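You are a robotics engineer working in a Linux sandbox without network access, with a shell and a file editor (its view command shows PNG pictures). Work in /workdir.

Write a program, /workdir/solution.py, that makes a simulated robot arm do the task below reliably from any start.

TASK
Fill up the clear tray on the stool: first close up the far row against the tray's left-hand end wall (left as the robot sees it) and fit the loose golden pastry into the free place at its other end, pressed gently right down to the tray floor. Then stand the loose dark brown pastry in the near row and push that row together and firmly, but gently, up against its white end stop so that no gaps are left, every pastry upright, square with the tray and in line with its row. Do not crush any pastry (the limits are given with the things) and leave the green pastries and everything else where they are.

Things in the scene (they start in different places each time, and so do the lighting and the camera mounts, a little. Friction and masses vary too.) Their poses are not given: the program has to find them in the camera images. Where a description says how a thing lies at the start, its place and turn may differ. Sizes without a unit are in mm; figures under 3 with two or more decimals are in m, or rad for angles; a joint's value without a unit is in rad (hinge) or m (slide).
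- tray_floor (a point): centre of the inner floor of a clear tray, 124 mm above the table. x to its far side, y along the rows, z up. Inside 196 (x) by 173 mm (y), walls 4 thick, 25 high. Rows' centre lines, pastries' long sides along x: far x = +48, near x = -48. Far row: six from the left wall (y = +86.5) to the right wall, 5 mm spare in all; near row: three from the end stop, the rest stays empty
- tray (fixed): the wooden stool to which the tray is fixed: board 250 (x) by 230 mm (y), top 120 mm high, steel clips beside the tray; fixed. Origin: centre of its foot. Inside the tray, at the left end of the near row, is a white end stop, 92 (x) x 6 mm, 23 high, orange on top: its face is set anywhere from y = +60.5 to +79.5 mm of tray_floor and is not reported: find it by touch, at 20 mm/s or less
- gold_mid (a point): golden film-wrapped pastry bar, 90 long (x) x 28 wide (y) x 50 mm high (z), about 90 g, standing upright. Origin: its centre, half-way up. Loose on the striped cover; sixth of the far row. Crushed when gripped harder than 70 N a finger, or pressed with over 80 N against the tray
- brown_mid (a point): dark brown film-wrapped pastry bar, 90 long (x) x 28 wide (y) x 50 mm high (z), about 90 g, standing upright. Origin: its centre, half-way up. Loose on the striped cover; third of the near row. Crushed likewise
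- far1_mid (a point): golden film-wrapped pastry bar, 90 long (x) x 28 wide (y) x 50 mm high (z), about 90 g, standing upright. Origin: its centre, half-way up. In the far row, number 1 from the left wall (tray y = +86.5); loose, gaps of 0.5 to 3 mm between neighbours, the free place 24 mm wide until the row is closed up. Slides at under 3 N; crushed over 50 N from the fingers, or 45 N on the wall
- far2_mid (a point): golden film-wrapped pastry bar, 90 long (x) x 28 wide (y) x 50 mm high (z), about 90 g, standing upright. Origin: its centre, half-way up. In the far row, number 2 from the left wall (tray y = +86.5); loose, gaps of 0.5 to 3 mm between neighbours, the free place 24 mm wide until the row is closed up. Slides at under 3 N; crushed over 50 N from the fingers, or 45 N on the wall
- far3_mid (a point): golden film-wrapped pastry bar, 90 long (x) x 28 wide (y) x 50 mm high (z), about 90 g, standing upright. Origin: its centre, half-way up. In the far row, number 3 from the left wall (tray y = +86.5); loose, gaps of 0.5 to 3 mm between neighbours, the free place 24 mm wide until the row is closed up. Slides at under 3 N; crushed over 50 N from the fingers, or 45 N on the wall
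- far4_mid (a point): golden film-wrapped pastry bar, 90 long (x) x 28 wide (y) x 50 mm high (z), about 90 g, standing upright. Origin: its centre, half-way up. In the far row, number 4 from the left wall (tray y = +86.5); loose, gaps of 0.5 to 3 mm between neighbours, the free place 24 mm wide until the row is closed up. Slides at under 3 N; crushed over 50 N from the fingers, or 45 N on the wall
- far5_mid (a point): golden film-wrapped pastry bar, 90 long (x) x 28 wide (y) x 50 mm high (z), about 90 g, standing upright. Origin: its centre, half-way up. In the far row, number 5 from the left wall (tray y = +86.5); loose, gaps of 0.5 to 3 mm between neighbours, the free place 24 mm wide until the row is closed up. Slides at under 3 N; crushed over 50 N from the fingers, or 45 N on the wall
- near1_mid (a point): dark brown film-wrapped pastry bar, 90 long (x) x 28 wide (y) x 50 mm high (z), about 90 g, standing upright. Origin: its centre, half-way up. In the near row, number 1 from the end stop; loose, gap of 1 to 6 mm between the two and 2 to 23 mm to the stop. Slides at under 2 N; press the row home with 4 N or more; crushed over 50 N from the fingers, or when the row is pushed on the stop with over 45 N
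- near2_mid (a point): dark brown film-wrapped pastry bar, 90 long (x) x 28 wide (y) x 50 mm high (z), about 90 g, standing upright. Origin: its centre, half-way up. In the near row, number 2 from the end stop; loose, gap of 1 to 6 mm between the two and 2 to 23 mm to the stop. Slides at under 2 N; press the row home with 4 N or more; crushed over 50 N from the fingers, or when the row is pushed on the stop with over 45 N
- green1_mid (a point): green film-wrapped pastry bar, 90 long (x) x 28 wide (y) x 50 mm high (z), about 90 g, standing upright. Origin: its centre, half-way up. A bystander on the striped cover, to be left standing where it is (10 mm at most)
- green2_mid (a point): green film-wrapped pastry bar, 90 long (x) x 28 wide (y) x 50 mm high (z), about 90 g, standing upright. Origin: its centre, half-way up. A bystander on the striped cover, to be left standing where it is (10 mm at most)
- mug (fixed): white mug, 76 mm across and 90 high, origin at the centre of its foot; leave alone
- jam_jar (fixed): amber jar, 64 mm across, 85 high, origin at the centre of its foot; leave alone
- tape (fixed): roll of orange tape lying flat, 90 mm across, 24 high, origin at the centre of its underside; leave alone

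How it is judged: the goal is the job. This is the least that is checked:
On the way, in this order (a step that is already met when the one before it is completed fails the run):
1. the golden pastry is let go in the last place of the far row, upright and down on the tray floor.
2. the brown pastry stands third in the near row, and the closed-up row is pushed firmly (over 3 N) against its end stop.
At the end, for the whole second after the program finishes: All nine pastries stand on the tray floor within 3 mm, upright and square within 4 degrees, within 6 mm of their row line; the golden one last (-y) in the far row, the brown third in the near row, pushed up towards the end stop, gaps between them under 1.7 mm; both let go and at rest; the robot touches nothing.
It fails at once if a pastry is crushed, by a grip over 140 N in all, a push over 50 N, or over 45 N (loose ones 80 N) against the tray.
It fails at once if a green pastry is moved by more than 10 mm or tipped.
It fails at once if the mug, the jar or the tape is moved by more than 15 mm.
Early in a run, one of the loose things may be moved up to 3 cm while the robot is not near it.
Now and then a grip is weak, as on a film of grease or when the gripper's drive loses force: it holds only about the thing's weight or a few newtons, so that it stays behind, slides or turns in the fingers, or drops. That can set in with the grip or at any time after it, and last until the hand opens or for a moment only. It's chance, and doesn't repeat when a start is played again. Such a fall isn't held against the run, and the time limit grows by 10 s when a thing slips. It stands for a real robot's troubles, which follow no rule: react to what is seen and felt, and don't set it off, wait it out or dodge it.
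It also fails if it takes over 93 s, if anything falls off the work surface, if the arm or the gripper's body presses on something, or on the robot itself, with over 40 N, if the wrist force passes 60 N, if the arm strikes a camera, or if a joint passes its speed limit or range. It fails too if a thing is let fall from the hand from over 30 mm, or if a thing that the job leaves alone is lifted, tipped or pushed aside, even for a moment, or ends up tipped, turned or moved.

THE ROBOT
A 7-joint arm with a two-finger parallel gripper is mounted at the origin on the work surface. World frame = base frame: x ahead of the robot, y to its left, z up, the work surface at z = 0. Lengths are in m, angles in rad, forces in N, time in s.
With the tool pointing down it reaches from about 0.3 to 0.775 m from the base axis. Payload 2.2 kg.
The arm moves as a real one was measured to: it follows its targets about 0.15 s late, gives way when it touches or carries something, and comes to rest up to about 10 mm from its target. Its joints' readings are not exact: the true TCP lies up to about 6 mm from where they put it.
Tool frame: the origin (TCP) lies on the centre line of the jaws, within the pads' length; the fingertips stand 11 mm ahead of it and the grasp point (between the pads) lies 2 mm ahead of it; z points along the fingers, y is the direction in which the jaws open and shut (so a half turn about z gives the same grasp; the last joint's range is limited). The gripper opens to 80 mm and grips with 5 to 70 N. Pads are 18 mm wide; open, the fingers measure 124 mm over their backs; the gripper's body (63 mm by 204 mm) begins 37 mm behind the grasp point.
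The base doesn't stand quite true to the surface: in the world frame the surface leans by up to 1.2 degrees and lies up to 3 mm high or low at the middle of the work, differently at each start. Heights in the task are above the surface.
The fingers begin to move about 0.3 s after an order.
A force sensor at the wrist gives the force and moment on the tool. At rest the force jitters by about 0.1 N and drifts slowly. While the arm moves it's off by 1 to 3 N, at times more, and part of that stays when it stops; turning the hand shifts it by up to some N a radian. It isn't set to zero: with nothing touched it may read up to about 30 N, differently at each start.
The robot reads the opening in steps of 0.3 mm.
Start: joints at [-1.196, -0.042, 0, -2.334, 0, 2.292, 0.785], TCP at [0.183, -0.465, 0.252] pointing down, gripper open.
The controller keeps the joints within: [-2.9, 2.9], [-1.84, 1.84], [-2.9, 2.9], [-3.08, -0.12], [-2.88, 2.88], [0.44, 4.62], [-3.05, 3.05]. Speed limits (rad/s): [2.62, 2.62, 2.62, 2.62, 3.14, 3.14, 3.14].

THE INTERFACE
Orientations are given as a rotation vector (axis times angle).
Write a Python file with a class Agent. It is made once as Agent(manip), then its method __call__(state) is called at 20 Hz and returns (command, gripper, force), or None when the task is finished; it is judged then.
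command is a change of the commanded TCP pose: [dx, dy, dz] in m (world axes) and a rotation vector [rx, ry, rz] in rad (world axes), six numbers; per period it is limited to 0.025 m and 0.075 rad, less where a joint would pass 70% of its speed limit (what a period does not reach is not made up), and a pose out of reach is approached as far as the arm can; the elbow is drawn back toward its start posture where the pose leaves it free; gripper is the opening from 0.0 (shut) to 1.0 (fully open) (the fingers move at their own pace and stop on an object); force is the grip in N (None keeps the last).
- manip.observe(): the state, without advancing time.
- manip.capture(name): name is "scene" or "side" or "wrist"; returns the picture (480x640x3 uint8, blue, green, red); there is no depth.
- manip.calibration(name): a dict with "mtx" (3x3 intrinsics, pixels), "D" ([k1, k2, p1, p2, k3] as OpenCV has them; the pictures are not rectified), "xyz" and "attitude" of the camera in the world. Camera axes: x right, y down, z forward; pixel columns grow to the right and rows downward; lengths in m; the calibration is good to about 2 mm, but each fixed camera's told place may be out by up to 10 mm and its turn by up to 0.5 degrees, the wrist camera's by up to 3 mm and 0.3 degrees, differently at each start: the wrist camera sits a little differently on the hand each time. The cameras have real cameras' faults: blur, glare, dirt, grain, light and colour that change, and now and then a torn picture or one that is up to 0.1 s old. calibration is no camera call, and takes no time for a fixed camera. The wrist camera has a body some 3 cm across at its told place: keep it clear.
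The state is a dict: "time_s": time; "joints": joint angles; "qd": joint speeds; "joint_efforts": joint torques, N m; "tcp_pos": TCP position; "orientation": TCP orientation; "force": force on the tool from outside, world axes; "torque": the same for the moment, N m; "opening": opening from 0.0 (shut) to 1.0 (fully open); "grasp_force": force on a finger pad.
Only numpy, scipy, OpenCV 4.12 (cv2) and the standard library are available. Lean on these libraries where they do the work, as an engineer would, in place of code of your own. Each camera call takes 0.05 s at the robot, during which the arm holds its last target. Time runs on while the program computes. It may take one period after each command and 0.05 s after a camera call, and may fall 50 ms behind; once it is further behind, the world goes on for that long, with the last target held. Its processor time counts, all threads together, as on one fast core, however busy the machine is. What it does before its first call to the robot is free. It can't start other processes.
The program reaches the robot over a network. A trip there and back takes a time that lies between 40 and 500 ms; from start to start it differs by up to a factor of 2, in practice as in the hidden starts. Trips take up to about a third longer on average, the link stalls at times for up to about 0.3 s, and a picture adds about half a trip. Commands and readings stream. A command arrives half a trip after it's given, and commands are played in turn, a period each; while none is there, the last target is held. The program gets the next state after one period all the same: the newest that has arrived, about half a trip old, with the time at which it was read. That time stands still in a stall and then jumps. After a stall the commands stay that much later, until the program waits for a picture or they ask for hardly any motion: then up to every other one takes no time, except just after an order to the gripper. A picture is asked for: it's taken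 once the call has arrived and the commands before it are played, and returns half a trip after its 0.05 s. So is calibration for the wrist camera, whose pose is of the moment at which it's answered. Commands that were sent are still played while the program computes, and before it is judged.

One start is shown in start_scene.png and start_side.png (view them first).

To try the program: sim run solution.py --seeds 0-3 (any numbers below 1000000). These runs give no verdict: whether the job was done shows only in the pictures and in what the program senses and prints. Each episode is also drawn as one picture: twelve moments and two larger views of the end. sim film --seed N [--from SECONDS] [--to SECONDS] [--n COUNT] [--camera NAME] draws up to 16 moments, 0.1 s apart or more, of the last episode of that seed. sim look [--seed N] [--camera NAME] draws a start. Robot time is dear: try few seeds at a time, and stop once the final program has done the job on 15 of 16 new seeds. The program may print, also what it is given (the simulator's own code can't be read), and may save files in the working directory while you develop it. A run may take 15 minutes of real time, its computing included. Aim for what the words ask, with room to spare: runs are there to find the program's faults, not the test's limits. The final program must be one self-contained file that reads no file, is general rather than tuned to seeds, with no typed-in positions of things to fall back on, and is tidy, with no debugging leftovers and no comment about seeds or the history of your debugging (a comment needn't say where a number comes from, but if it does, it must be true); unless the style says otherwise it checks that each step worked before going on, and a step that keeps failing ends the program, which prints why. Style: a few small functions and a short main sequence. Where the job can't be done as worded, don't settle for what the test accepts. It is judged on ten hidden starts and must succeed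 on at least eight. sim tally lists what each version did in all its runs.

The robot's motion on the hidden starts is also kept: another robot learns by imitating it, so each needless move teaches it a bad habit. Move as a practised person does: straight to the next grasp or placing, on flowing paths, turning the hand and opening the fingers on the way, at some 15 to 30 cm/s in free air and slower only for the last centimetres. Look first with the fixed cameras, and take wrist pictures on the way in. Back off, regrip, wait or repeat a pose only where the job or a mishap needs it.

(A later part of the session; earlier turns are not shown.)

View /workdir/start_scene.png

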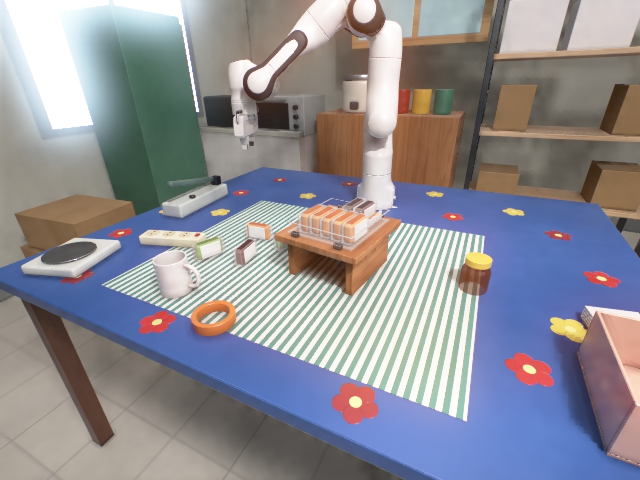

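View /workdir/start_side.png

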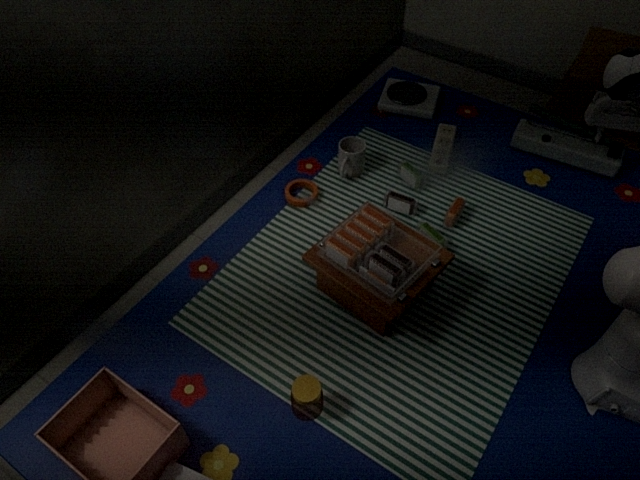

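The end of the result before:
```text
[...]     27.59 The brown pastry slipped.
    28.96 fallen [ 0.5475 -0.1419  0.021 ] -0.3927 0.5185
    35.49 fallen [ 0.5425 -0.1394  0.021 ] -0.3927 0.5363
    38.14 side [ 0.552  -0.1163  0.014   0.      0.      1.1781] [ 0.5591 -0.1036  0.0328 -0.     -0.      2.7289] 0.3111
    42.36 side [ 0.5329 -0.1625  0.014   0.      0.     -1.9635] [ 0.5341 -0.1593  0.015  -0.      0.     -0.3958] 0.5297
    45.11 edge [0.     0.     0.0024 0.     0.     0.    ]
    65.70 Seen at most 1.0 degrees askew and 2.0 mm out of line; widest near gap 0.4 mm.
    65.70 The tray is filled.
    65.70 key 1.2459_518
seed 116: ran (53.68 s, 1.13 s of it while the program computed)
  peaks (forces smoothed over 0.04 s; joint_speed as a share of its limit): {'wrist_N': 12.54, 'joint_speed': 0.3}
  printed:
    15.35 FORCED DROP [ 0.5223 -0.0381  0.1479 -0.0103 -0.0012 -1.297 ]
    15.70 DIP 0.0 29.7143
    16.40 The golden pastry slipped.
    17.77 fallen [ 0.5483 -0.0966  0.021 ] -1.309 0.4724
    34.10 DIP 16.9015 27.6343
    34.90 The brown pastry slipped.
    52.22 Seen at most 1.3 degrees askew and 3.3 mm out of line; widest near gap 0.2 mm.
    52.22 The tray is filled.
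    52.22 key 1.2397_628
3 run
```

```bash
cd /workdir && sed -n 1,520p solution.py
```

```bash
cd /workdir && sed -n 520,1010p solution.py
```

```text
"""Fill the pastry tray: close up the far row, fit the golden bar, then add the brown bar and push its row home.

A pose is [x, y, z, roll, pitch, yaw]. The hand's pose is that of the tool frame turned so that z points up,
a pastry's is that of the label on its top, and the tray's is that of the centre of its floor.
Everything that moves the robot is a generator which yields one command per period.
"""
import itertools
from types import SimpleNamespace

import cv2
import numpy as np
from scipy import signal
from scipy.ndimage import gaussian_filter1d, maximum_filter1d
from scipy.optimize import least_squares
from scipy.spatial.transform import Rotation

cv2.setNumThreads(1)

PERIOD, REACH = 0.05, 0.775
FAST, SLOW, CREEP = 0.27, 0.05, 0.016           # speeds: free air, last centimetres, by touch
TIP, FINGER_HALF = 0.011, 0.009                 # fingertips below the TCP, half a pad's width
JAWS, WIDE, SLACK = 0.080, 0.040, 0.034         # openings: full, to go around a pastry, to let go of it
FIRM_GRIP, LIGHT_GRIP = 30.0, 8.0               # to carry a pastry, to set it down
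GRIP_DEPTH = {"golden": 0.011, "brown": 0.017}  # fingertips below the pastry's top
CAMERA = np.array([0.072, -0.014, 0.082])       # the wrist camera on the hand, roughly
HOVER = 0.105                                   # TCP above a pastry's top when looking at it
FINGER_ROOM = 0.022                             # needed beside a pastry to let go of it

LENGTH, WIDTH, HEIGHT = 0.090, 0.028, 0.050     # of a pastry
LABEL = np.array([0.0315, 0.0076])              # half sizes of the label on its top
BOARD = np.array([0.125, 0.115])                # half sizes of the stool's board
MUG_RADIUS, MUG_HEIGHT = 0.038, 0.090
FLOOR = 0.124                                   # of the tray, above the table; what follows is in the tray's frame
WALL_Y, WALL_TOP, ROW_X = 0.0865, 0.025, 0.048
LAST_PLACE_Y = WALL_Y - 5.5 * WIDTH             # of the far row
STOP_Y = np.array([0.0605, 0.0795])             # the end stop's face lies between these
NEAR_GAPS = 0.016                               # sum of the near row's gaps at the start, on average


class Failure(Exception):
    """A step that could not be made to work."""


# ---------------------------------------------------------------- geometry

def pose(x=0.0, y=0.0, z=0.0, roll=0.0, pitch=0.0, yaw=0.0):
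    return np.array([x, y, z, roll, pitch, yaw], float)


def turn(p):
    return Rotation.from_euler("xyz", p[3:])


def to_world(p, points):
    return points @ turn(p).as_matrix().T + p[:3]


def to_local(p, points):
    return (points - p[:3]) @ turn(p).as_matrix()


def compose(a, b):
    return np.r_[to_world(a, b[:3]), (turn(a) * turn(b)).as_euler("xyz")]


def inverse(p):
    return np.r_[to_local(p, np.zeros(3)), turn(p).inv().as_euler("xyz")]


def wrap(angle, period=2 * np.pi):
    return (angle + period / 2) % period - period / 2


def plane(centre, half, step):
    """A level grid of points."""
    x, y = (np.arange(-np.ceil(h / step), np.ceil(h / step) + 1) * step for h in half)
    return np.dstack([*np.meshgrid(x, y, indexing="ij"), np.zeros((len(x), len(y)))]) + centre


def outline(half, z, nx, ny):
    """The sides of a level rectangle, cut into short pieces."""
    corners = np.c_[np.array([[1, -1], [1, 1], [-1, 1], [-1, -1], [1, -1]]) * half, np.full(5, z)]
    cuts = [np.linspace(0.95 * a + 0.05 * b, 0.05 * a + 0.95 * b, n + 1)
            for a, b, n in zip(corners, corners[1:], (ny, nx, ny, nx))]
    return np.vstack([np.stack([c[:-1], c[1:]], 1) for c in cuts])


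def box_distance(points, p, half):
    """Level distance of points from a rectangle, negative inside it."""
    d = np.abs(to_local(p, points)[..., :2]) - half
    return np.linalg.norm(d.clip(0), axis=-1) + d.max(-1).clip(None, 0)


# ---------------------------------------------------------------- vision

RIM = outline((0.100, 0.0885), WALL_TOP, 10, 10)
TRAY_EDGES = np.vstack([RIM, outline(BOARD, -0.009, 10, 10)])   # the board's edge is rounded: its outline lies low
LABEL_EDGES = outline(LABEL, 0.0, 4, 3)
PROFILE_STEP = 0.0002
CLEAR_LABEL = 0.35                              # least quality of a label's fit that is trusted
FINGER_ROW = 362                                # the wrist picture is clear of the fingers above this row
PAD_OUTLINES = (                                # of the open pads, in pixels, for a camera that sits as told
    np.array([[72, 371], [113, 371], [118, 383], [114, 392], [122, 402], [123, 414], [117, 434], [105, 443],
              [104, 452], [92, 471], [56, 472], [40, 412], [36, 410]]),
    np.array([[475, 372], [435, 373], [432, 385], [435, 395], [430, 402], [430, 417], [433, 436], [439, 442],
              [439, 452], [445, 473], [480, 473], [490, 413], [496, 412]]))
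OPPONENTS = np.float32([[0, -1, 1], [1, -1, 0], [0, 1, 0]]).T   # log BGR to redness, blueness, lightness


class View:
    """A picture, in log colours, and the camera that took it."""

    def __init__(self, image, calibration, opening=JAWS):
        self.log = np.log(cv2.GaussianBlur(np.float32(image), (0, 0), 0.7) + np.float32(0.1 * image.mean() + 1))
        self.K, self.D, self.xyz = calibration["mtx"], calibration["D"], calibration["xyz"]
        self.R = Rotation.from_rotvec(calibration["attitude"]).as_matrix()
        self.opening = opening

    def project(self, points):
        q = (points - self.xyz) @ self.R
        xy = q[..., :2] / np.maximum(q[..., 2:], 1e-3)
        r2 = np.minimum(xy[..., :1] ** 2 + xy[..., 1:] ** 2, 1.5)
        k1, k2, p1, p2, k3 = self.D
        xy = xy * (1 + r2 * (k1 + r2 * (k2 + r2 * k3)) + 2 * xy @ [[p2], [p1]]) + r2 * [p2, p1]
        return xy * self.K.diagonal()[:2] + self.K[:2, 2]

    def sample(self, points):
        """Log colours at a grid of points, and which of the points a wrist camera sees past the fingers."""
        uv = np.float32(self.project(points))
        u, v = uv[..., 0], uv[..., 1]
        seen = (u > 0) & (u < 639) & (v > 0) & (v < 479) & ((v < FINGER_ROW) | (abs(u - 277) < 1850 * self.opening))
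        return cv2.remap(self.log, uv, None, cv2.INTER_LINEAR, borderMode=cv2.BORDER_REPLICATE), seen

    def opponents(self, log):
        """Redness, blueness and lightness relative to the striped cover, which fills most of a wrist picture."""
        cover = np.median(cv2.GaussianBlur(self.log[:FINGER_ROW:4, ::4], (0, 0), 4) @ OPPONENTS, (0, 1))
        return np.moveaxis(log @ OPPONENTS - cover, 2, 0)


def camera_shift(view, hand):
    """How far the wrist camera sits from its told place, from where it sees the open pads; None if unclear."""
    edges = (cv2.Sobel(view.log, -1, 1, 0) ** 2 + cv2.Sobel(view.log, -1, 0, 1) ** 2).sum(2)[300:] ** 0.25
    edges = np.pad(edges, ((0, 30), (0, 0)), constant_values=np.median(edges[-40:]))
    shifts, reach = [], 22
    for pad in PAD_OUTLINES:
        pad = pad - [0, 300]
        drawn = cv2.GaussianBlur(cv2.polylines(np.zeros_like(edges), [pad], True, 1.0), (0, 0), 1.2)
        (u0, v0), (u1, v1) = pad.min(0) - 5, pad.max(0) + 5
        match = cv2.matchTemplate(edges[v0 - reach:v1 + reach, u0 - reach:u1 + reach], drawn[v0:v1, u0:u1],
                                  cv2.TM_CCOEFF_NORMED)
        _, score, _, at = cv2.minMaxLoc(cv2.resize(match, None, fx=5, fy=5, interpolation=cv2.INTER_CUBIC))
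        if score < 0.3:
            return None
        shifts.append((np.array(at) - 2) / 5 - reach)
    pads = to_world(hand, np.array([[0.004, 0.045, 0], [0.004, -0.045, 0]]))
    fit = least_squares(lambda d: (view.project(pads - d) - view.project(pads) - shifts).ravel(), np.zeros(3))
    return fit.x if np.abs(fit.fun).max() < 2 and np.linalg.norm(fit.x) < 0.005 else None


def find_stool(views):
    """The tray's rough pose: the board is the one large patch that is reddish to both fixed cameras."""
    step = 0.005
    points, warm = plane([0.55, 0, FLOOR], (0.4, 0.6), step), []
    for view in views:
        red = cv2.GaussianBlur(view.sample(points)[0] @ OPPONENTS[:, 0], (0, 0), 1)
        low, high = np.percentile(red[40:-40, 50:-50], [50, 94])
        warm.append(np.clip(2 * (red - low) / (high - low), 0, 1))
    yaws, scores = np.radians(np.arange(-30, 31, 3)), []
    for yaw in yaws:
        d = box_distance(plane(0, (0.2, 0.2), step), pose(yaw=yaw), BOARD)
        inside, around = d < 0, (d >= 0) & (d < 0.025)
        scores.append(cv2.filter2D(np.minimum(*warm), -1, inside / inside.sum() - around / around.sum()))
    k, i, j = np.unravel_index(np.argmax(scores), np.shape(scores))
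    return pose(*points[i, j], yaw=yaws[k]) if scores[k][i, j] > 0.3 else None


def label_kernels(yaw, step):
    """Filters for a label's long edges, its short edges and its colour, which glare may leave only in its border."""
    x, y = np.moveaxis(np.abs(to_local(pose(yaw=yaw), plane(0, (0.04, 0.04), step))[..., :2]) - LABEL, 2, 0)
    sides, ends, inside, border = (np.float32(k / k.sum()) for k in (
        np.exp(-(y / step) ** 2) * (x < -0.001), np.exp(-(x / step) ** 2) * (y < -0.001),
        (x < -0.002) & (y < -0.0025), (x < 0.006) & (y < 0.004) & (np.maximum(x, y) > 0)))
    return 0.7 * (sides - 1.3 * inside), 0.3 * (ends - 1.3 * inside), (inside + border) / 2


LABEL_YAWS = np.radians(np.arange(-90, 90, 7.5))
SEARCH_STEP = 0.0025
COLOURS = ("golden", "brown", "green")
LABEL_KERNELS = [label_kernels(yaw, SEARCH_STEP) for yaw in LABEL_YAWS]


def pastry_colours(view, log, seen):
    """How golden, how brown and how green each sampled point is, from 0 to 1."""
    red, blue, light = view.opponents(log)
    return np.dstack([
        np.minimum((red - 0.15) / 0.25, -blue / 0.12),
        np.minimum.reduce([(red - 0.06) / 0.14, (blue + 0.12) / 0.1, (0.5 - red) / 0.1, np.maximum(0.5, 0.6 - light)]),
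        np.minimum(-blue / 0.22, (0.25 - red) / 0.2)]).clip(0, 1) * seen[..., None]


def on_cover(points, scene):
    """Where a loose pastry can be, within reach."""
    free = (box_distance(points, scene.tray, BOARD) > 0.02) & (np.linalg.norm(points, axis=2) < REACH)
    return free if scene.mug is None else free & (box_distance(points, scene.mug, 0) > MUG_RADIUS + WIDTH / 2)


def find_pastries(view, centre, half, scene, expected):
    """Rough poses of the upright pastries on the cover around a point, by name; expected ones may be fainter."""
    points = plane([*centre[:2], HEIGHT], half, SEARCH_STEP)
    log, seen = view.sample(points)
    colour = pastry_colours(view, log, seen)
    around = cv2.blur(colour, (48, 48))
    gx, gy = cv2.Sobel(log, -1, 0, 1, scale=1 / 8), cv2.Sobel(log, -1, 1, 0, scale=1 / 8)
    xx, xy, yy = (gx * gx).sum(2) * seen, (gx * gy).sum(2) * seen, (gy * gy).sum(2) * seen
    scores = []
    for yaw, (sides, ends, body) in zip(np.float32(LABEL_YAWS), LABEL_KERNELS):
        along = np.cos(yaw) ** 2 * xx + np.sin(2 * yaw) * xy + np.sin(yaw) ** 2 * yy
        slopes = np.sqrt(np.abs([xx + yy - along, along]))
        edge = sum(cv2.filter2D(g / (g + 0.05), -1, k) for g, k in zip(slopes, (sides, ends)))
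        scores.append((0.3 + edge[..., None]) * (cv2.filter2D(colour, -1, body) - around).clip(0))
    scores = np.array(scores)
    best, found = scores.max(0) * on_cover(points, scene)[..., None], []
    for name, least in (("golden", 0.24), ("green", 0.17), ("green", 0.17), ("brown", 0.18)):
        k = COLOURS.index(name)
        i, j = np.unravel_index(best[..., k].argmax(), seen.shape)
        if best[i, j, k] > least * (0.6 if name in expected else 1):
            found.append((name, pose(*points[i, j], yaw=LABEL_YAWS[scores[:, i, j, k].argmax()])))
            best[box_distance(points, found[-1][1], (0.06, 0.03)) < 0] = 0
    return found


def find_fallen(view, centre, half, scene, name):
    """The rough middle of a pastry lying on its side, where a white label may leave only a border in its colour."""
    points = plane([*centre[:2], 0.75 * WIDTH], half, SEARCH_STEP)
    colour, scores = pastry_colours(view, *view.sample(points))[..., COLOURS.index(name)], []
    colour *= box_distance(points, scene.tray, BOARD) > 0.02
    alone = 4.5 if name == "golden" else 1      # the larger roll of tape has much the golden pastry's colour
    for yaw in LABEL_YAWS:
        d = box_distance(plane(0, (0.07, 0.07), SEARCH_STEP), pose(yaw=yaw), (0.04, 0.024))
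        border, outside = (d > -0.006) & (d < 0), (d > 0.004) & (d < 0.03)
        scores.append(cv2.filter2D(colour, -1, border / border.sum() - alone * outside / outside.sum()))
    scores = np.array(scores) * on_cover(points, scene)
    k, i, j = np.unravel_index(scores.argmax(), scores.shape)
    print("fallen", points[i, j], LABEL_YAWS[k], scores.max())
    return pose(*points[i, j, :2], WIDTH / 2, yaw=LABEL_YAWS[k]) if scores.max() > 0.2 else None


def find_mug(view, centre, half):
    """The middle of the mug's rim, a colourless ring; None if it is not in sight."""
    step = 0.003
    points = plane([*centre[:2], MUG_HEIGHT], half, step)
    log, seen = view.sample(points)
    red, blue, _ = view.opponents(log)
    white = np.minimum.reduce([(red + 0.04) / 0.08, (0.3 - red) / 0.08, (0.14 - abs(blue)) / 0.05]).clip(0, 1)
    slope = cv2.Sobel(log[..., 1], -1, 0, 1, scale=1 / 8) + 1j * cv2.Sobel(log[..., 1], -1, 1, 0, scale=1 / 8)
    offset = plane(0, (0.042, 0.042), step) @ [1, 1j, 0]
    ring, disc = np.exp(-((abs(offset) - 0.036) / 0.004) ** 2), abs(offset) < 0.036
    edges = slope ** 2 / (abs(slope) ** 2 + 0.0016) * seen
    radial = signal.correlate(edges, ring * np.exp(2j * np.angle(offset)), "same")
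    score = radial.real / ring.sum() * signal.correlate(np.where(seen, white, 0.8), disc / disc.sum(), "same")
    return pose(*points[np.unravel_index(score.argmax(), seen.shape)]) if score.max() > 0.36 else None


def tray_response(profiles):
    """The rim is a pale band 4 mm wide; at the board's edge the colour turns from wood to cover."""
    slope = gaussian_filter1d(profiles, 3, axis=1, order=1) / 0.012
    band = np.minimum(np.roll(slope[..., 0], 10, 1), -np.roll(slope[..., 0], -10, 1))
    response = np.vstack([band[:len(RIM)], (slope[..., 0] - slope[..., 1])[len(RIM):]]).clip(0)
    return response / (response + 1)


def label_response(profiles):
    """A label's edge is the first one outside a plain patch; its bevel blurs it by some tenths of a millimetre."""
    slope = np.linalg.norm(gaussian_filter1d(profiles, 1.5, axis=1, order=1), axis=2)
    slope /= slope + 0.025
    first = slope - 0.7 * np.roll(maximum_filter1d(slope, 41, axis=1, origin=20), 7, 1)
    return 0.3 * first + 0.7 * maximum_filter1d(first, 5, axis=1)


def fit_outline(view, edges, respond, guess, span, sigma, rounds, pivot=(0, 0, 0)):
    """Fit a model's edges to a wrist picture: grid searches within span, then least squares with prior sigma.

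    Height is varied along the line of sight through the pivot. Returns the pose and a quality from 0 to 1.
    """
    middles, rows, sigma = edges.mean(1), np.arange(len(edges)), np.array(sigma)
    normals = np.cross(edges[:, 1] - edges[:, 0], [0, 0, 1])
    normals /= np.linalg.norm(normals, axis=1, keepdims=True)
    strips, p = np.linspace(edges[:, 0], edges[:, 1], 8, axis=1), guess
    for scale in rounds:
        n = int((1.3 * scale * max(span[:2]) + 0.01) / PROFILE_STEP)
        across = np.arange(-n, n + 1) * PROFILE_STEP
        points = to_world(p, strips[:, :, None] + normals[:, None, None] * across[:, None])
        log, seen = view.sample(points.reshape(-1, len(across), 3))
        seen = seen[:, n].reshape(-1, 8).all(1)
        response = respond(log.reshape(len(edges), 8, -1, 3).mean(1)) * seen[:, None]
        eye = to_local(p, view.xyz)
        sight = normals - np.outer(((eye - middles) * normals).sum(1) / (eye - middles)[:, 2], [0, 0, 1])
        basis = np.eye(6)
        basis[2, :3] = (eye - pivot) / (eye - pivot)[2]
        jacobian = np.c_[sight, np.cross(middles, sight)] @ basis.T

        def responses(offsets, which=rows):
            return response[which, np.clip(np.rint(offsets / PROFILE_STEP).astype(int) + n, 0, 2 * n)]

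        # At each height and yaw the best x depends on the ends alone, and the best y on the sides alone.
        prior, trials = (guess - p) * [0, 0, 1, 1, 1, 0], np.zeros((21 * 21, 6))
        trials[:, [2, 5]] = plane(0, (10, 10), 1)[..., :2].reshape(-1, 2) / 10 * scale * np.take(span, [2, 5])
        total = -0.05 * ((trials[:, 2] - prior[2]) / sigma[2]) ** 2
        for k in (0, 1):
            which, shifts = rows[seen & (abs(normals[:, k]) > 0.5)], np.linspace(-1, 1, 41) * scale * span[k]
            offsets = (trials @ jacobian[which].T)[:, None] + np.outer(shifts, jacobian[which, k])
            scores = responses(offsets, which).sum(2)
            trials[:, k], total = shifts[scores.argmax(1)], total + scores.max(1)
        change = trials[total.argmax()]
        start, p = p, compose(p, change @ basis)
    near = (response * (np.abs(across - (jacobian @ change)[:, None]) < 0.0008)).clip(0)
    peak = (near - 0.8 * near.max(1, keepdims=True)).clip(1e-9)
    offsets = peak @ across / peak.sum(1)
    for _ in range(4):
        weighted = jacobian.T * near.max(1) / (1 + ((jacobian @ change - offsets) / 0.0003) ** 2) ** 2 / 0.0002 ** 2
        change = np.linalg.solve(weighted @ jacobian + np.diag(sigma ** -2), weighted @ offsets + prior / sigma ** 2)
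    return compose(start, change @ basis), responses(jacobian @ change).sum() / max(seen.sum(), len(edges) / 2)


def fit_tray(view, guess):
    return fit_outline(view, TRAY_EDGES, tray_response, guess + pose(z=0.003), span=(0.025, 0.025, 0.008, 0, 0, 0.1),
                       sigma=(1, 1, 0.003, 0.007, 0.007, 1), rounds=(1, 0.3, 0.1), pivot=(0, -WALL_Y, WALL_TOP))


def refit_tray(view, tray):
    """Correct the tray's place from a picture taken above it."""
    closer, quality = fit_outline(view, TRAY_EDGES, tray_response, tray, span=(0.005, 0.005, 0.001, 0, 0, 0.01),
                                  sigma=(1, 1, 1e-4, 1e-4, 1e-4, 0.003), rounds=(1, 0.3), pivot=(0.1, -WALL_Y, WALL_TOP))
    return closer if quality > 0.25 else tray


def fit_label(view, guess, reach=(0.018, 0.006), height=0.006):
    return fit_outline(view, LABEL_EDGES, label_response, guess, span=(*reach, 2.5 * height, 0, 0, 0.15),
                       sigma=(0.01, 0.01, height, 1e-4, 1e-4, 0.1), rounds=(1, 0.4, 0.15))


def fit_held_label(view, guess):
    """Between the pads a pastry can only slide or tip along its length; the camera sees its front half."""
    return fit_outline(view, LABEL_EDGES, label_response, guess, span=(0.02, 0.0006, 0.014, 0, 0, 0.02),
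                       sigma=(0.01, 0.01, 0.006, 1e-4, 0.05, 0.1), rounds=(1, 0.4, 0.15),
                       pivot=(LABEL[0], to_local(guess, view.xyz)[1], 0))


# ---------------------------------------------------------------- motion

def unwound(p):
    """The same hand pose, its yaw written as the wrist has to turn to it."""
    middle = np.arctan2(p[1], p[0]) + np.pi / 4
    return np.r_[p[:5], middle + wrap(p[5] - middle)]


def wrist_allows(p, margin=0.0):
    return abs(unwound(p)[5] - np.arctan2(p[1], p[0]) - np.pi / 4) < 2.93 - margin


def reachable(p):
    return wrist_allows(p) and np.linalg.norm(p[:2]) < REACH


def twist(a, b):
    """The shift and rotation vector that take pose b to pose a."""
    return np.r_[a[:3] - b[:3], (turn(a) * turn(b).inv()).as_rotvec()]


def twisted(p, change):
    return np.r_[p[:3] + change[:3], (Rotation.from_rotvec(change[3:]) * turn(p)).as_euler("xyz")]


def arm_jacobian(joints, tcp):
    links = zip((0, 0, 0, 0.0825, -0.0825, 0, 0.088), (0.333, 0, 0.316, 0, 0.384, 0, 0), (0, -1, 1, 1, -1, 1, 1))
    origin, frame, columns = np.zeros(3), Rotation.identity(), []
    for (a, d, side), angle in zip(links, joints):
        origin = origin + frame.apply([a, -side * d, d * (side == 0)])
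        frame = frame * Rotation.from_euler("XZ", [side * np.pi / 2, angle])
        spin = frame.apply([0, 0, 1])
        columns.append(np.r_[np.cross(spin, tcp - origin), spin])
    return np.transpose(columns)


class Robot:
    """Smooth paths, corrected so that the yielding arm really follows them, the fingers and the wrist camera."""

    FLIP = Rotation.from_euler("x", np.pi)
    LEVER = np.repeat([1, 0.15], 3)             # weighs angles against lengths
    # The arm as a spring, fitted to recorded motion: how far the target must lead to overcome each joint's drag.
    JOINT_SPRING, TOOL_SPRING = np.diag([40, 30, 50, 25, 35, 25, 10]), np.diag([170, 170, 170, 5, 5, 5])
    FRICTION = np.array([0.35, 0.62, 0.25, 0.25, 0.7, 0.76, 0.27])
    DAMPING = np.array([7.0, 5.2, 8.6, 6.0, 3.9, 3.3, 1.3])
    INERTIA = np.array([1.0, 0.6, 0.5, 0.3, 0.13, 0.16, 0.06])

    def __init__(self, manip):
        self.manip, self.state = manip, manip.observe()
        self.goal = self.sent = self.pose()
        self.goals = np.tile(self.goal, (11, 1))
        self.trim, self.sliding = np.zeros(6), np.zeros(7)
        self.blocked = np.zeros((3, 3))         # projects on the directions in which the hand is pressing
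        self.jaws, self.grip, self.mount, self.lens = JAWS, FIRM_GRIP, None, None

    def pose(self):
        attitude = Rotation.from_rotvec(self.state["orientation"]) * self.FLIP
        return unwound(np.r_[self.state["tcp_pos"], attitude.as_euler("xyz")])

    def opening(self):
        return self.state["opening"] * JAWS

    def empty(self):
        return self.opening() < WIDTH / 2

    def jaws_done(self):
        gap = self.opening() - self.jaws
        return abs(gap) < 0.002 or (gap > 0 and self.state["grasp_force"] > 0.7 * self.grip)

    def at_rest(self):
        speed = arm_jacobian(self.state["joints"], self.state["tcp_pos"]) @ self.state["qd"]
        error = twist(self.goal, self.pose())
        return np.linalg.norm(speed * self.LEVER) < 0.01 and np.abs(error * self.LEVER).max() < 0.008

    def lead(self):
        """How far the target has to lead the path, two periods back, to move the arm along it."""
        ahead, after, here, before, behind = (twist(goal, self.goals[-3]) for goal in self.goals[:-6:-1])
        jacobian = arm_jacobian(self.state["joints"], self.state["tcp_pos"])
        to_joints = jacobian.T @ np.linalg.inv(jacobian @ jacobian.T + 0.001 * np.eye(6))
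        speed, gain = to_joints @ (after - before) / 0.1, to_joints @ (ahead + behind - 2 * here) / 0.01
        self.sliding = np.clip(self.sliding + np.clip(speed * PERIOD / 0.002, -0.6, 0.6), -1, 1)
        drag = self.FRICTION * self.sliding + self.DAMPING * speed + self.INERTIA * gain
        return jacobian @ np.linalg.solve(self.JOINT_SPRING + jacobian.T @ self.TOOL_SPRING @ jacobian, drag)

    def learn_trim(self):
        """Integrate the distance from the recent path, which does not depend on how late the readings are."""
        recent = np.linspace(self.goals[:-5], self.goals[1:-4], 8).reshape(-1, 6)
        here = self.pose()
        error = twist(recent[np.linalg.norm((recent - here) * self.LEVER, axis=1).argmin()], here)
        error[:3] -= self.blocked @ error[:3]
        pace, limit = np.linalg.norm((self.goals[-4] - self.goals[-8]) * self.LEVER) / 0.2, np.repeat([0.01, 0.1], 3)
        self.trim = np.clip(self.trim + 0.1 * error / (1 + (pace / 0.12) ** 2), -limit, limit)

    def step(self, goal):
        self.goal, self.goals = goal, np.vstack([self.goals[1:], goal])
        self.learn_trim()
        command = twist(twisted(self.goals[-3], self.trim + self.lead()), self.sent)
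        command /= max(1, np.linalg.norm(command[:3]) / 0.022, np.linalg.norm(command[3:]) / 0.072)
        self.sent = twisted(self.sent, command)
        yield command, self.jaws / JAWS, self.grip

    def path(self, legs):
        """Goals, one a period, along legs given as (pose, speed), with the corners rounded."""
        way = np.array([self.goal] + [unwound(p) for p, _ in legs])
        changes = np.diff(way, axis=0) * [1, 1, 1, 2, 2, 1]     # tilting takes faster joints than turning does
        shifts, turns = np.linalg.norm(changes.reshape(-1, 2, 3), axis=2).T
        times = np.r_[0, np.cumsum(np.maximum(shifts / [speed for _, speed in legs], turns / 1.1))]
        window = np.hanning(11)[1:-1]
        ticks = np.arange(2 - len(window), times[-1] / PERIOD + len(window)) * PERIOD
        return np.transpose([np.convolve(np.interp(ticks, times, c), window / window.sum(), "valid") for c in way.T])

    def move(self, *legs, unless=lambda: False):
        """Move along the legs; brake and return False if the condition comes about."""
        for goal in self.path(legs):
            if unless():
                for _ in range(6):
                    yield from self.step(self.goal + 0.7 * (self.goal - self.goals[-2]))
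                return False
            yield from self.step(goal)
        return True

    def lower(self, *legs):
        """Move down along the legs; stop and return False if something is in the way."""
        rest, goals = self.state["force"][2], self.path(legs)
        for k in range(len(goals) + 8):
            if self.state["force"][2] - rest > 6:
                self.blocked[2, 2] = 1
                self.ease()
                return False
            if k >= len(goals) and self.pose()[2] < goals[-1][2] + 0.002:
                break
            yield from self.step(goals[min(k, len(goals) - 1)])
        return True

    def press(self, direction, travel, force):
        """Creep along a direction until the force is felt, and keep it on; False if not within the travel."""
        rest, start = self.state["force"], self.pose()
        self.blocked += np.outer(direction, direction - self.blocked @ direction)
        for _ in range(int((travel + 0.003 * force) / CREEP / PERIOD) + 8):
            if (rest - self.state["force"]) @ direction > force:
                return True
            if (self.pose() - start)[:3] @ direction > travel:
                break
            yield from self.step(self.goal + pose(*direction * CREEP * PERIOD))
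        return False

    def ease(self):
        """Stop pressing: take the goal back to where the hand was held up."""
        self.goal = self.goal + pose(*self.blocked @ (self.pose() - self.goal)[:3])
        self.goals[:], self.blocked[:] = self.goal, 0

    def wait(self, seconds, until=lambda: False):
        for _ in range(round(seconds / PERIOD)):
            if until():
                break
            yield from self.step(self.goal)

    def set_jaws(self, opening):
        """Order an opening and wait until the fingers have reached it or grip something."""
        self.jaws = opening
        yield from self.wait(0.35)
        yield from self.wait(0.8, self.jaws_done)

    def calibrate(self):
        """Find the wrist camera's true place on the hand."""
        self.lens = self.manip.calibration("wrist")
        told = np.r_[self.lens["xyz"], Rotation.from_rotvec(self.lens["attitude"]).as_euler("xyz")]
        for _ in range(3):
            shift = camera_shift(View(self.manip.capture("wrist"), self.lens), self.pose())
            if shift is not None:
                told[:3] += shift
                break
```

```text
                break
        self.mount = compose(inverse(self.pose()), told)

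    def look(self):
        """A wrist picture, taken as soon as the hand has come to rest."""
        yield from self.wait(0.15)
        yield from self.wait(1.0, self.at_rest)
        if not self.at_rest():  # commands beyond the arm's speed or reach were cut short: make them up
            self.sent, self.trim = twisted(self.sent, twist(self.pose(), self.goal) - self.trim), np.zeros(6)
            yield from self.wait(1.0, self.at_rest)
        image = self.manip.capture("wrist")
        self.state = self.manip.observe()
        camera = compose(self.pose(), self.mount)
        return View(image, dict(self.lens, xyz=camera[:3], attitude=turn(camera).as_rotvec()), self.opening())


def route(start, target, tray, hanging=0.0):
    """Legs straight to the target that rise over the stool, with room for what hangs below the fingertips."""
    way = np.linspace(unwound(start), unwound(target), 13)
    lift = tray[2] + HEIGHT + TIP + hanging + 0.015 - 0.6 * (box_distance(way[:, :3], tray, BOARD) - 0.07).clip(0)
    way[:, 2] = np.maximum.reduce([way[:, 2], lift, np.full(len(way), min(HEIGHT + HOVER, target[2]))])
    return [(way[0], 0.18)] + [(p, FAST) for p in (*way[1:], target)]


# ---------------------------------------------------------------- grasps

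def hand_points():
    """Points on the underside of the hand: fingertips opened for a grasp, body and camera."""
    tips = [outline((FINGER_HALF, 0.009), -TIP, 1, 1).reshape(-1, 3) + [0, y, 0] for y in (-0.029, 0.029)]
    body = [outline((0.0315, y), 0.035, 3, 8).reshape(-1, 3) for y in (0.102, 0.08, 0.06, 0.04)]
    return np.vstack([*tips, *body, outline((0.02, 0.02), -0.022, 1, 1).reshape(-1, 3) + CAMERA])


def grasp_choices():
    """Places of the fingertips on a pastry's top, the plainest first: off-centre or leaning only where needed."""
    choices = itertools.product((0, 0.012, -0.012, 0.024, -0.024), (0, 0.09, 0.18, 0.3, 0.42, 0.52, 0.62), (1, -1))
    return sorted(((abs(x) / 0.012 + roll / 0.06, pose(x, z=-0.012 * roll, roll=side * roll))
                   for x, roll, side in choices if roll or side > 0), key=lambda choice: choice[0])


HAND_POINTS, GRASP_CHOICES = hand_points(), grasp_choices()
PASTRY_POINTS = outline((LENGTH / 2, WIDTH / 2), -0.03, 4, 1).reshape(-1, 3)


def clearance(p, obstacles, points=HAND_POINTS):
    """The least room between a body's points and obstacles given as (pose, half sizes, corner radius, top)."""
    points = to_world(p, points)
    return min(np.maximum(box_distance(points, box, half) - radius, points[:, 2] - top).min()
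               for box, half, radius, top in obstacles)


def obstacles(scene, name):
    """The table and everything on it but the named pastry."""
    tray = scene.tray
    boxes = [(tray, (2, 2), 0, 0.005), (tray, BOARD, 0, tray[2] - 0.004), (tray, (0.102, 0.092), 0, tray[2] + HEIGHT)]
    boxes += [(p, (LENGTH / 2, WIDTH / 2), 0, p[2]) for other, p in scene.pastries if other != name]
    return boxes + ([] if scene.mug is None else [(scene.mug, (0, 0), MUG_RADIUS + 0.003, scene.mug[2])])


def choose_grasp(scene, name, top, yaw_now):
    """The plainest grasp with room for the hand, or else the one with most room."""
    best, least, boxes = None, np.inf, obstacles(scene, name)
    for awkward, choice in GRASP_CHOICES:
        if awkward + abs(yaw_now - scene.tray[5]) >= least:
            break
        tips = compose(top, choice - pose(z=GRIP_DEPTH[name]))
        for half_turn in (0, np.pi):
            hand = unwound(compose(tips, pose(z=TIP, yaw=half_turn)))
            turning = 1.2 * abs(hand[5] - yaw_now) + abs(hand[5] - scene.tray[5])
            cost = awkward + turning + 2000 * max(0, 0.005 - clearance(hand, boxes))
            if wrist_allows(hand) and cost < least:
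                best, least = hand, cost
    return best


def choose_shift(scene, name, top, hand):
    """The shortest clear way along the table that takes a pastry to where it can be gripped squarely."""
    boxes = obstacles(scene, name)

    def cost(shift):
        rooms = [clearance(top + k * shift, boxes, PASTRY_POINTS) - 0.012 for k in (0.5, 1)]
        rooms += [clearance(hand + k * shift, boxes) for k in (0.5, 1)]
        square = clearance(pose(*top[:3], yaw=hand[5]) + shift, boxes) - 0.012
        return np.linalg.norm(shift) - 20 * min(0, *rooms) - 5 * min(0, square)

    bearings = np.radians(np.arange(0, 360, 30))
    return min((pose(r * np.cos(a), r * np.sin(a)) for r in (0.02, 0.045, 0.07) for a in bearings), key=cost)


# ---------------------------------------------------------------- steps
# A step that ends close to something returns the legs that lead away from it, and the next step sets out along
# them ("leaving"), so that the hand does not stop in between.

def attempts(what, count=3):
    """Count the tries at a step; running out of them ends the program."""
    yield from range(count)
    raise Failure(f"could not {what}")


def axis(tray, k):
    return turn(tray).as_matrix()[:, k]


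def tips_in_tray(robot, tray):
    return to_local(tray, to_world(robot.pose(), np.array([0, 0, -TIP])))


def holder(tray, held):
    """Hand poses as a function of where in the tray the middle of the held pastry's base is to be."""
    return lambda x, y, z: compose(compose(tray, pose(x, y, z + HEIGHT)), inverse(held))


def pusher(tray, x, yaw_now, margin=0.0):
    """Hand poses for pushing a row, as a function of the fingertips' y and z in the tray.

    The fingers stand side by side along the pastry and lean back, so that their tips touch it, low down.
    """
    sides = [compose(pose(roll=0.09), pose(yaw=yaw)) for yaw in (-np.pi / 2, np.pi / 2)]
    side = min((s for s in sides if wrist_allows(compose(tray, s + pose(x, -x)), margin)),
               key=lambda s: abs(tray[5] + s[5] - yaw_now))
    return lambda y, z: compose(compose(tray, side + pose(x, y, z)), pose(z=TIP))


def locate_stool(manip):
    for _ in attempts("find the stool"):
        tray = find_stool([View(manip.capture(name), manip.calibration(name)) for name in ("scene", "side")])
        if tray is not None:
            return tray


def measure_tray(robot, rough):
    """Go over the tray; return its exact pose and the y of the near row's free face."""
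    robot.jaws, yaw = WIDE, pusher(rough, ROW_X, robot.goal[5], margin=0.08)(0, 0)[5]
    yield from robot.move((pose(*to_world(rough, np.array([0.028, -0.045, 0.16])), yaw=yaw), FAST))
    second = pose(-ROW_X, STOP_Y.mean() - NEAR_GAPS - 1.5 * WIDTH, HEIGHT)
    for _ in attempts("make out the tray"):
        view = yield from robot.look()
        tray, quality = fit_tray(view, rough)
        near, plainness = fit_label(view, compose(tray, second), (0.006, 0.009), 0.001)
        if quality > 0.3 and plainness > 0.15:
            return tray, to_local(tray, near[:3])[1] - WIDTH / 2


def push_row(robot, tray, x, gap_y, free_run, face_range, what, leaving=()):
    """Put the fingertips down at gap_y and push the row home, briskly over its free run and then by touch.

    Returns the y of the row's free face, which must end up within face_range, and the legs out of the tray.
    """
    at, robot.jaws = pusher(tray, x, robot.goal[5]), SLACK
    for _ in attempts(what):
        down = yield from robot.lower(*leaving, (at(gap_y - 0.003, 0.066), 0.2), (at(gap_y - 0.003, 0.042), 0.06),
                                      (at(gap_y, 0.032), SLOW), (at(gap_y, 0.012), SLOW),
                                      (at(gap_y + free_run, 0.012), 0.04))
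        _, y, z = tips_in_tray(robot, tray)
        if not down:        # on the pastry or on the wall
            gap_y += -0.003 if z > (HEIGHT + WALL_TOP) / 2 else 0.003
            leaving = [(at(y, 0.06), 0.1)]
            continue
        felt = yield from robot.press(axis(tray, 1), face_range[1] - y, 8)
        yield from robot.wait(0.2)
        y = tips_in_tray(robot, tray)[1]
        robot.ease()
        leaving = [(at(y - 0.007, 0.013), 0.022), (at(y - 0.008, 0.06), 0.12)]
        if felt and y + FINGER_HALF > face_range[0] - 0.003:
            return y + FINGER_HALF, leaving


def note_pastries(scene, view, centre, half, *expected):
    """Bring the list of pastries on the cover up to date from a picture; the expected ones are looked for afresh."""
    found = find_pastries(view, centre, half, scene, expected)
    scene.pastries = found + [(name, p) for name, p in scene.pastries
                              if name not in expected and all(np.linalg.norm((p - q)[:2]) > 0.05 for _, q in found)]


def note_place(scene, name, p=None):
    """Note where a pastry has been put, or that it is no longer where it was."""
    scene.pastries = [entry for entry in scene.pastries if entry[0] != name]
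    scene.pastries += [] if p is None else [(name, pose(*p[:2], HEIGHT, yaw=p[5]))]


def search(robot, scene, name):
    """Look for a pastry that is not where it was thought to be: from higher up, then all over the cover."""
    robot.jaws = JAWS
    for spot in (robot.goal[:2], (0.45, -0.15), (0.62, -0.2)):
        yield from robot.move(*route(robot.goal, pose(*spot, 0.32, yaw=robot.goal[5]), scene.tray))
        view = yield from robot.look()
        note_pastries(scene, view, spot, (0.25, 0.25), name)
        fallen = find_fallen(view, spot, (0.25, 0.25), scene, name)
        if fallen is not None:
            note_place(scene, name, fallen)
        if name in dict(scene.pastries):
            return
    raise Failure(f"could not find the {name} pastry on the cover")


def find_top_side(robot, scene, name, middle):
    """The middle of a fallen pastry, with x pointing to its label.

    Seen from 45 degrees above, that label looks just like a level one; the base is longer, and so seems nearer.
    """
    robot.jaws, boxes, seen = JAWS, obstacles(scene, name), []
    sides = [unwound(middle + pose(yaw=a)) for a in (np.pi / 2, -np.pi / 2)]
    for side in sorted(sides, key=lambda p: abs(p[5] - robot.goal[5])):
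        face = compose(side, pose(HEIGHT / 2))
        hands = [compose(compose(face, pose(d, z=d, pitch=0.3)), inverse(pose(*CAMERA, yaw=a)))
                 for d in (0.15, 0.22) for a in (0, 0.3, -0.3)]
        for hand in [h for h in hands if reachable(h) and clearance(h, boxes) > 0.01][:1]:
            yield from robot.move(*route(robot.goal, hand, scene.tray))
            label, quality = fit_label((yield from robot.look()), face + pose(yaw=np.pi / 2), (0.018, 0.012))
            print("side", face, label, quality)
            seen.append((quality - 10 * abs(label[2] - face[2]), pose(*middle[:3], yaw=label[5] - np.pi / 2)))
        if seen and seen[-1][0] > CLEAR_LABEL:
            break
    score, side = max(seen, key=lambda look: look[0], default=(0, None))
    if score < 0.22:
        raise Failure(f"could not see which way up the fallen {name} pastry lies")
    return side


def stand_up(robot, scene, name, middle):
    """Roll a fallen pastry back onto its base: press on the edge away from its label and draw that down and over."""
    side = yield from find_top_side(robot, scene, name, middle)
    pivot, boxes = compose(side, pose(-HEIGHT / 2, z=-WIDTH / 2)), obstacles(scene, name)
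    edges = [to_world(pose(pitch=-a), np.array([0.008, 0, WIDTH])) for a in np.radians([0, 15, 30, 45, 60, 72])]
    arcs = [[compose(compose(pivot, pose(*edge, pitch=-0.25)), pose(-FINGER_HALF, z=TIP, yaw=a)) for edge in edges]
            for a in (0, np.pi)]
    arcs = [arc for arc in arcs if reachable(arc[-1]) and min(clearance(hand, boxes[1:]) for hand in arc) > 0.003]
    if not arcs:
        raise Failure(f"there is no room to stand the fallen {name} pastry up")
    (start, *arc), robot.jaws = min(arcs, key=lambda arc: abs(unwound(arc[0])[5] - robot.goal[5])), SLACK
    yield from robot.move(*route(robot.goal, start + pose(z=0.08), scene.tray), (start + pose(z=0.012), 0.12))
    yield from robot.press(np.array([0, 0, -1.0]), 0.022, 3)
    drop = pose(z=robot.pose()[2] - start[2] - 0.005)
    print("edge", drop)
    away = arc[-1] + drop + pose(*axis(pivot, 0) * -0.012)
    yield from robot.move(*[(hand + drop, 0.035) for hand in arc], (away, 0.035))
    robot.ease()
    note_place(scene, name, pivot + pose(*axis(pivot, 0) * -WIDTH / 2, yaw=np.pi / 2))
    return [(compose(away, pose(z=0.06)), 0.12)]


def sight(robot, scene, name, leaving):
    """Go over a pastry and return its exact pose; look again if it is unclear, and stand it up if it has fallen."""
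    for attempt in attempts(f"make out the {name} pastry", 5):
        if name not in dict(scene.pastries):
            yield from robot.move(*leaving)
            yield from search(robot, scene, name)
            leaving = []
        rough, start = dict(scene.pastries)[name], leaving[-1][0] if leaving else robot.goal
        grasp = choose_grasp(scene, name, rough, start[5])
        robot.jaws, over = WIDE, pose(*grasp[:2], HEIGHT + HOVER + 0.01 * attempt, yaw=grasp[5])
        yield from robot.move(*leaving, *route(start, over, scene.tray))
        view, leaving = (yield from robot.look()), []
        note_pastries(scene, view, rough, (0.11, 0.11), name)
        if name in dict(scene.pastries):
            top, quality = fit_label(view, dict(scene.pastries)[name])
            if quality > CLEAR_LABEL:
                return top
        fallen = find_fallen(view, rough, (0.11, 0.11), scene, name) if name in scene.slipped else None
        if fallen is not None:
            leaving = yield from stand_up(robot, scene, name, fallen)


def set_aside(robot, scene, name, top):
    """Move a pastry that is gripped askew to where there is room to grip it squarely."""
    start, shift, up = robot.goal, choose_shift(scene, name, top, robot.goal), pose(z=0.006)
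    yield from robot.move((start + up, SLOW), (start + shift + up, 0.12), (start + shift, SLOW))
    note_place(scene, name, top + shift)


def pick(robot, scene, name, leaving):
    """Grip a pastry squarely; return its pose in the hand."""
    for _ in attempts(f"grip the {name} pastry", 4):
        top = yield from sight(robot, scene, name, leaving)
        grasp = choose_grasp(scene, name, top, robot.goal[5])
        opening = WIDE + 0.025 * abs(grasp[3])
        robot.jaws, robot.grip = opening, FIRM_GRIP
        down = yield from robot.lower((compose(grasp, pose(z=0.06)), 0.2), (compose(grasp, pose(z=0.028)), 0.15),
                                      (grasp, SLOW))
        if down or robot.pose()[2] < grasp[2] + 0.003:
            yield from robot.set_jaws(0.0)
            if robot.opening() > WIDTH + 0.0005:
                yield from set_aside(robot, scene, name, top)
            elif not robot.empty():
                return pose(*to_local(robot.pose(), top[:3]) * [1, 0, 1])
        yield from robot.set_jaws(opening)
        leaving = [(compose(robot.goal, pose(z=0.04)), 0.12)]


def remeasure_held(view, hand, held):
    """How the pastry lies in the hand now, from a picture of it there."""
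    view.opening = JAWS     # the fingers hide none of a held label
    seen, quality = fit_held_label(view, compose(hand, held))
    if quality < 0.3:
        return held
    x, _, z, _, pitch, _ = compose(inverse(hand), seen)
    x = x if abs(x - held[0]) > 0.006 else (x + held[0]) / 2            # unless it has slid, both looks count
    return pose(x + 0.002, 0, z, pitch=pitch * (abs(pitch) > 0.05))     # x is seen about 2 mm short


def insert(robot, tray, held, above, inside, depth, nudges):
    """Lower the pastry past the row at one spot and past the wall at another, nudged aside if it lands on either."""
    at, above, inside, over_row = holder(tray, held), np.array(above), np.array(inside), True
    robot.grip = LIGHT_GRIP
    for _ in attempts("lower the pastry into its row", 4):
        if robot.empty():
            return
        legs = [(at(*above, 0.046), SLOW), (at(*inside, 0.035), 0.04)] if over_row else []
        down = yield from robot.lower(*legs, (at(*inside, depth), SLOW))
        x, y, z = to_local(tray, compose(robot.pose(), held)[:3]) - [0, 0, HEIGHT]
        if down or robot.empty() or z < max(depth + 0.003, 0.7 * WALL_TOP):
            return
        over_row = z > (HEIGHT + WALL_TOP) / 2
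        spot = above if over_row else inside
        spot += nudges[0] if over_row else nudges[1]
        yield from robot.move((at(x, y, z + 0.007), SLOW), (at(*spot, z + 0.007), CREEP))
        yield from robot.wait(0.4)


def fell_into(robot, tray, spot):
    """Whether a pastry that has slipped above its spot in the tray stands there."""
    robot.jaws, place = WIDE, compose(tray, pose(*spot, HEIGHT))
    yield from robot.move((place + pose(z=0.07), 0.12))
    top, quality = fit_label((yield from robot.look()), place, (0.008, 0.006), 0.002)
    return quality > CLEAR_LABEL and abs(top[2] - place[2]) < 0.005


def deliver(robot, scene, name, above, inside, lowest_tips, nudges, leaving):
    """Bring a pastry down to its spot in the tray, again if it slips on the way."""
    for _ in attempts(f"bring the {name} pastry into the tray"):
        held = yield from pick(robot, scene, name, leaving)
        taken = robot.pose()
        legs = route(robot.goal, holder(scene.tray, held)(*above, 0.066), scene.tray, HEIGHT - 0.005)
        arrived = yield from robot.move(*legs, unless=robot.empty)
        note_place(scene, name, taken if np.linalg.norm((taken - robot.pose())[:2]) < 0.05 else None)
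        if arrived:
            view = yield from robot.look()
            if name == "golden":
                scene.tray = refit_tray(view, scene.tray)
            held = remeasure_held(view, robot.pose(), held)
            depth = max(0.004, lowest_tips + TIP + held[2] - HEIGHT)
            yield from insert(robot, scene.tray, held, above, inside, depth, nudges)
            if not robot.empty() or (yield from fell_into(robot, scene.tray, inside)):
                return
        print(f"The {name} pastry slipped.")
        scene.slipped.add(name)
        leaving = []


def press_down(robot, tray):
    """Press the last pastry of the far row to the floor with shut fingers, and snug it up to its neighbour."""
    for attempt in attempts("press the golden pastry down to the tray floor", 4):
        robot.jaws, height = 0.0, tips_in_tray(robot, tray)[2]
        yield from robot.move((compose(tray, pose(ROW_X, LAST_PLACE_Y - 0.004, height + TIP)), SLOW))
        yield from robot.wait(0.8, robot.jaws_done)
        if not robot.empty():       # it has stuck high up, between the fingers
            yield from robot.set_jaws(WIDE)
            yield from robot.move((robot.goal + pose(z=0.024), 0.1))
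            continue
        felt = yield from robot.press(-axis(tray, 2), height - HEIGHT + 0.006, 3 + 5 * attempt)
        seated = felt and abs(tips_in_tray(robot, tray)[2] - HEIGHT) < 0.004
        if seated:
            yield from robot.press(axis(tray, 1), 0.004, 5)
        robot.ease()
        if seated:
            return [(robot.goal + pose(z=0.025), 0.12)]


def inspect(view, tray, face):
    """What a picture shows of the near row and the golden pastry: a line of figures and a list of faults."""
    tray = refit_tray(view, tray)
    places = [(-ROW_X, face + k * WIDTH) for k in (0.42, 1.42, 2.42)] + [(ROW_X, LAST_PLACE_Y)]
    fits = [fit_label(view, compose(tray, pose(*place, HEIGHT)), (0.012, 0.006), 0.001) for place in places]
    x, y, _, _, _, yaw = np.transpose([compose(inverse(tray), p) for p, _ in fits])
    skew, offset = np.degrees(abs(yaw).max()), 1000 * abs(abs(x) - ROW_X).max()
    gap = 1000 * (np.diff(y[:3]).max() - WIDTH)
    checks = {"a pastry is not upright in its place": min(quality for _, quality in fits) < 0.15,
              "a pastry is askew": skew > 3.5,
              "a pastry is out of line": offset > 6,
              "there is a gap in the near row": gap > 1.7}
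    figures = f"Seen at most {skew:.1f} degrees askew and {offset:.1f} mm out of line; widest near gap {gap:.1f} mm."
    return figures, [fault for fault, found in checks.items() if found]


# ---------------------------------------------------------------- the job

def close_far_row(robot, tray):
    face = LAST_PLACE_Y + WIDTH / 2
    _, leaving = yield from push_row(robot, tray, ROW_X, -WALL_Y + 0.013, 0, (face, face), "close up the far row")
    return leaving


def fit_golden(robot, scene, leaving):
    """The fingers cannot follow the pastry into its place: it is let go just short of the floor and pressed down."""
    above, inside = (ROW_X + 0.0005, LAST_PLACE_Y - 0.0005), (ROW_X + 0.0005, LAST_PLACE_Y + 0.0007)
    yield from deliver(robot, scene, "golden", above, inside, HEIGHT + 0.004, ((0, -0.002), (-0.001, 0.0015)), leaving)
    yield from robot.set_jaws(SLACK)
    return (yield from press_down(robot, scene.tray))


def stand_brown(robot, scene, face, leaving):
    """Stand the brown pastry in the near row, a finger's thickness from its neighbour; return its free face's y."""
    y = face - FINGER_ROOM - WIDTH / 2
    above, inside = (-ROW_X - 0.002, y), (-ROW_X - 0.001, y)
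    yield from deliver(robot, scene, "brown", above, inside, 0, ((-0.003, -0.002), (0.003, 0)), leaving)
    if robot.opening() < SLACK:
        yield from robot.press(-axis(scene.tray, 2), 0.01, 2.5)
        robot.ease()
        yield from robot.set_jaws(SLACK)
    return y - WIDTH / 2, [(robot.goal + pose(z=0.035), 0.12)]


def close_near_row(robot, tray, face, leaving):
    """Push the near row against its stop, then see from above that all is as it should be."""
    x = -ROW_X - 0.003      # keeps the back of a finger clear of the far row
    for free_run in (FINGER_ROOM, 0):
        gap_y = max(face - FINGER_HALF - 0.005, -WALL_Y + 0.012)
        face, leaving = yield from push_row(robot, tray, x, gap_y, free_run, STOP_Y - 3 * WIDTH,
                                            "push the near row home", leaving)
        yaw = robot.goal[5]
        above = to_world(tray, np.array([0, 0.012 * np.sin(tray[5] - yaw), 0.175]))
        yield from robot.move(*leaving, (pose(*above, yaw=yaw), FAST))
        (figures, faults), leaving = inspect((yield from robot.look()), tray, face), []
        print(figures)
        if not faults:
            return
    raise Failure(" and ".join(faults))


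def fill_tray(robot):
    rough = locate_stool(robot.manip)
    robot.calibrate()
    yield from robot.move((pose(0.56, -0.33, 0.37, yaw=-1.45), FAST))      # sees the cover, on the way to the stool
    cover = yield from robot.look()
    tray, near_face = yield from measure_tray(robot, rough)
    leaving = yield from close_far_row(robot, tray)

    scene = SimpleNamespace(tray=tray, pastries=[], slipped=set(), mug=find_mug(cover, (0.6, -0.23), (0.28, 0.26)))
    note_pastries(scene, cover, (0.53, -0.23), (0.25, 0.27), "golden", "brown")
    leaving = yield from fit_golden(robot, scene, leaving)
    face, leaving = yield from stand_brown(robot, scene, near_face, leaving)
    yield from close_near_row(robot, scene.tray, face, leaving)
    print("The tray is filled.")


class Agent:
    def __init__(self, manip):
        self.robot = Robot(manip)
        self.job = fill_tray(self.robot)

    def __call__(self, state):
        self.robot.state = state
        try:
            return next(self.job, None)
        except Failure as failure:
            print(f"Stopped: {failure}.")
            return None
```

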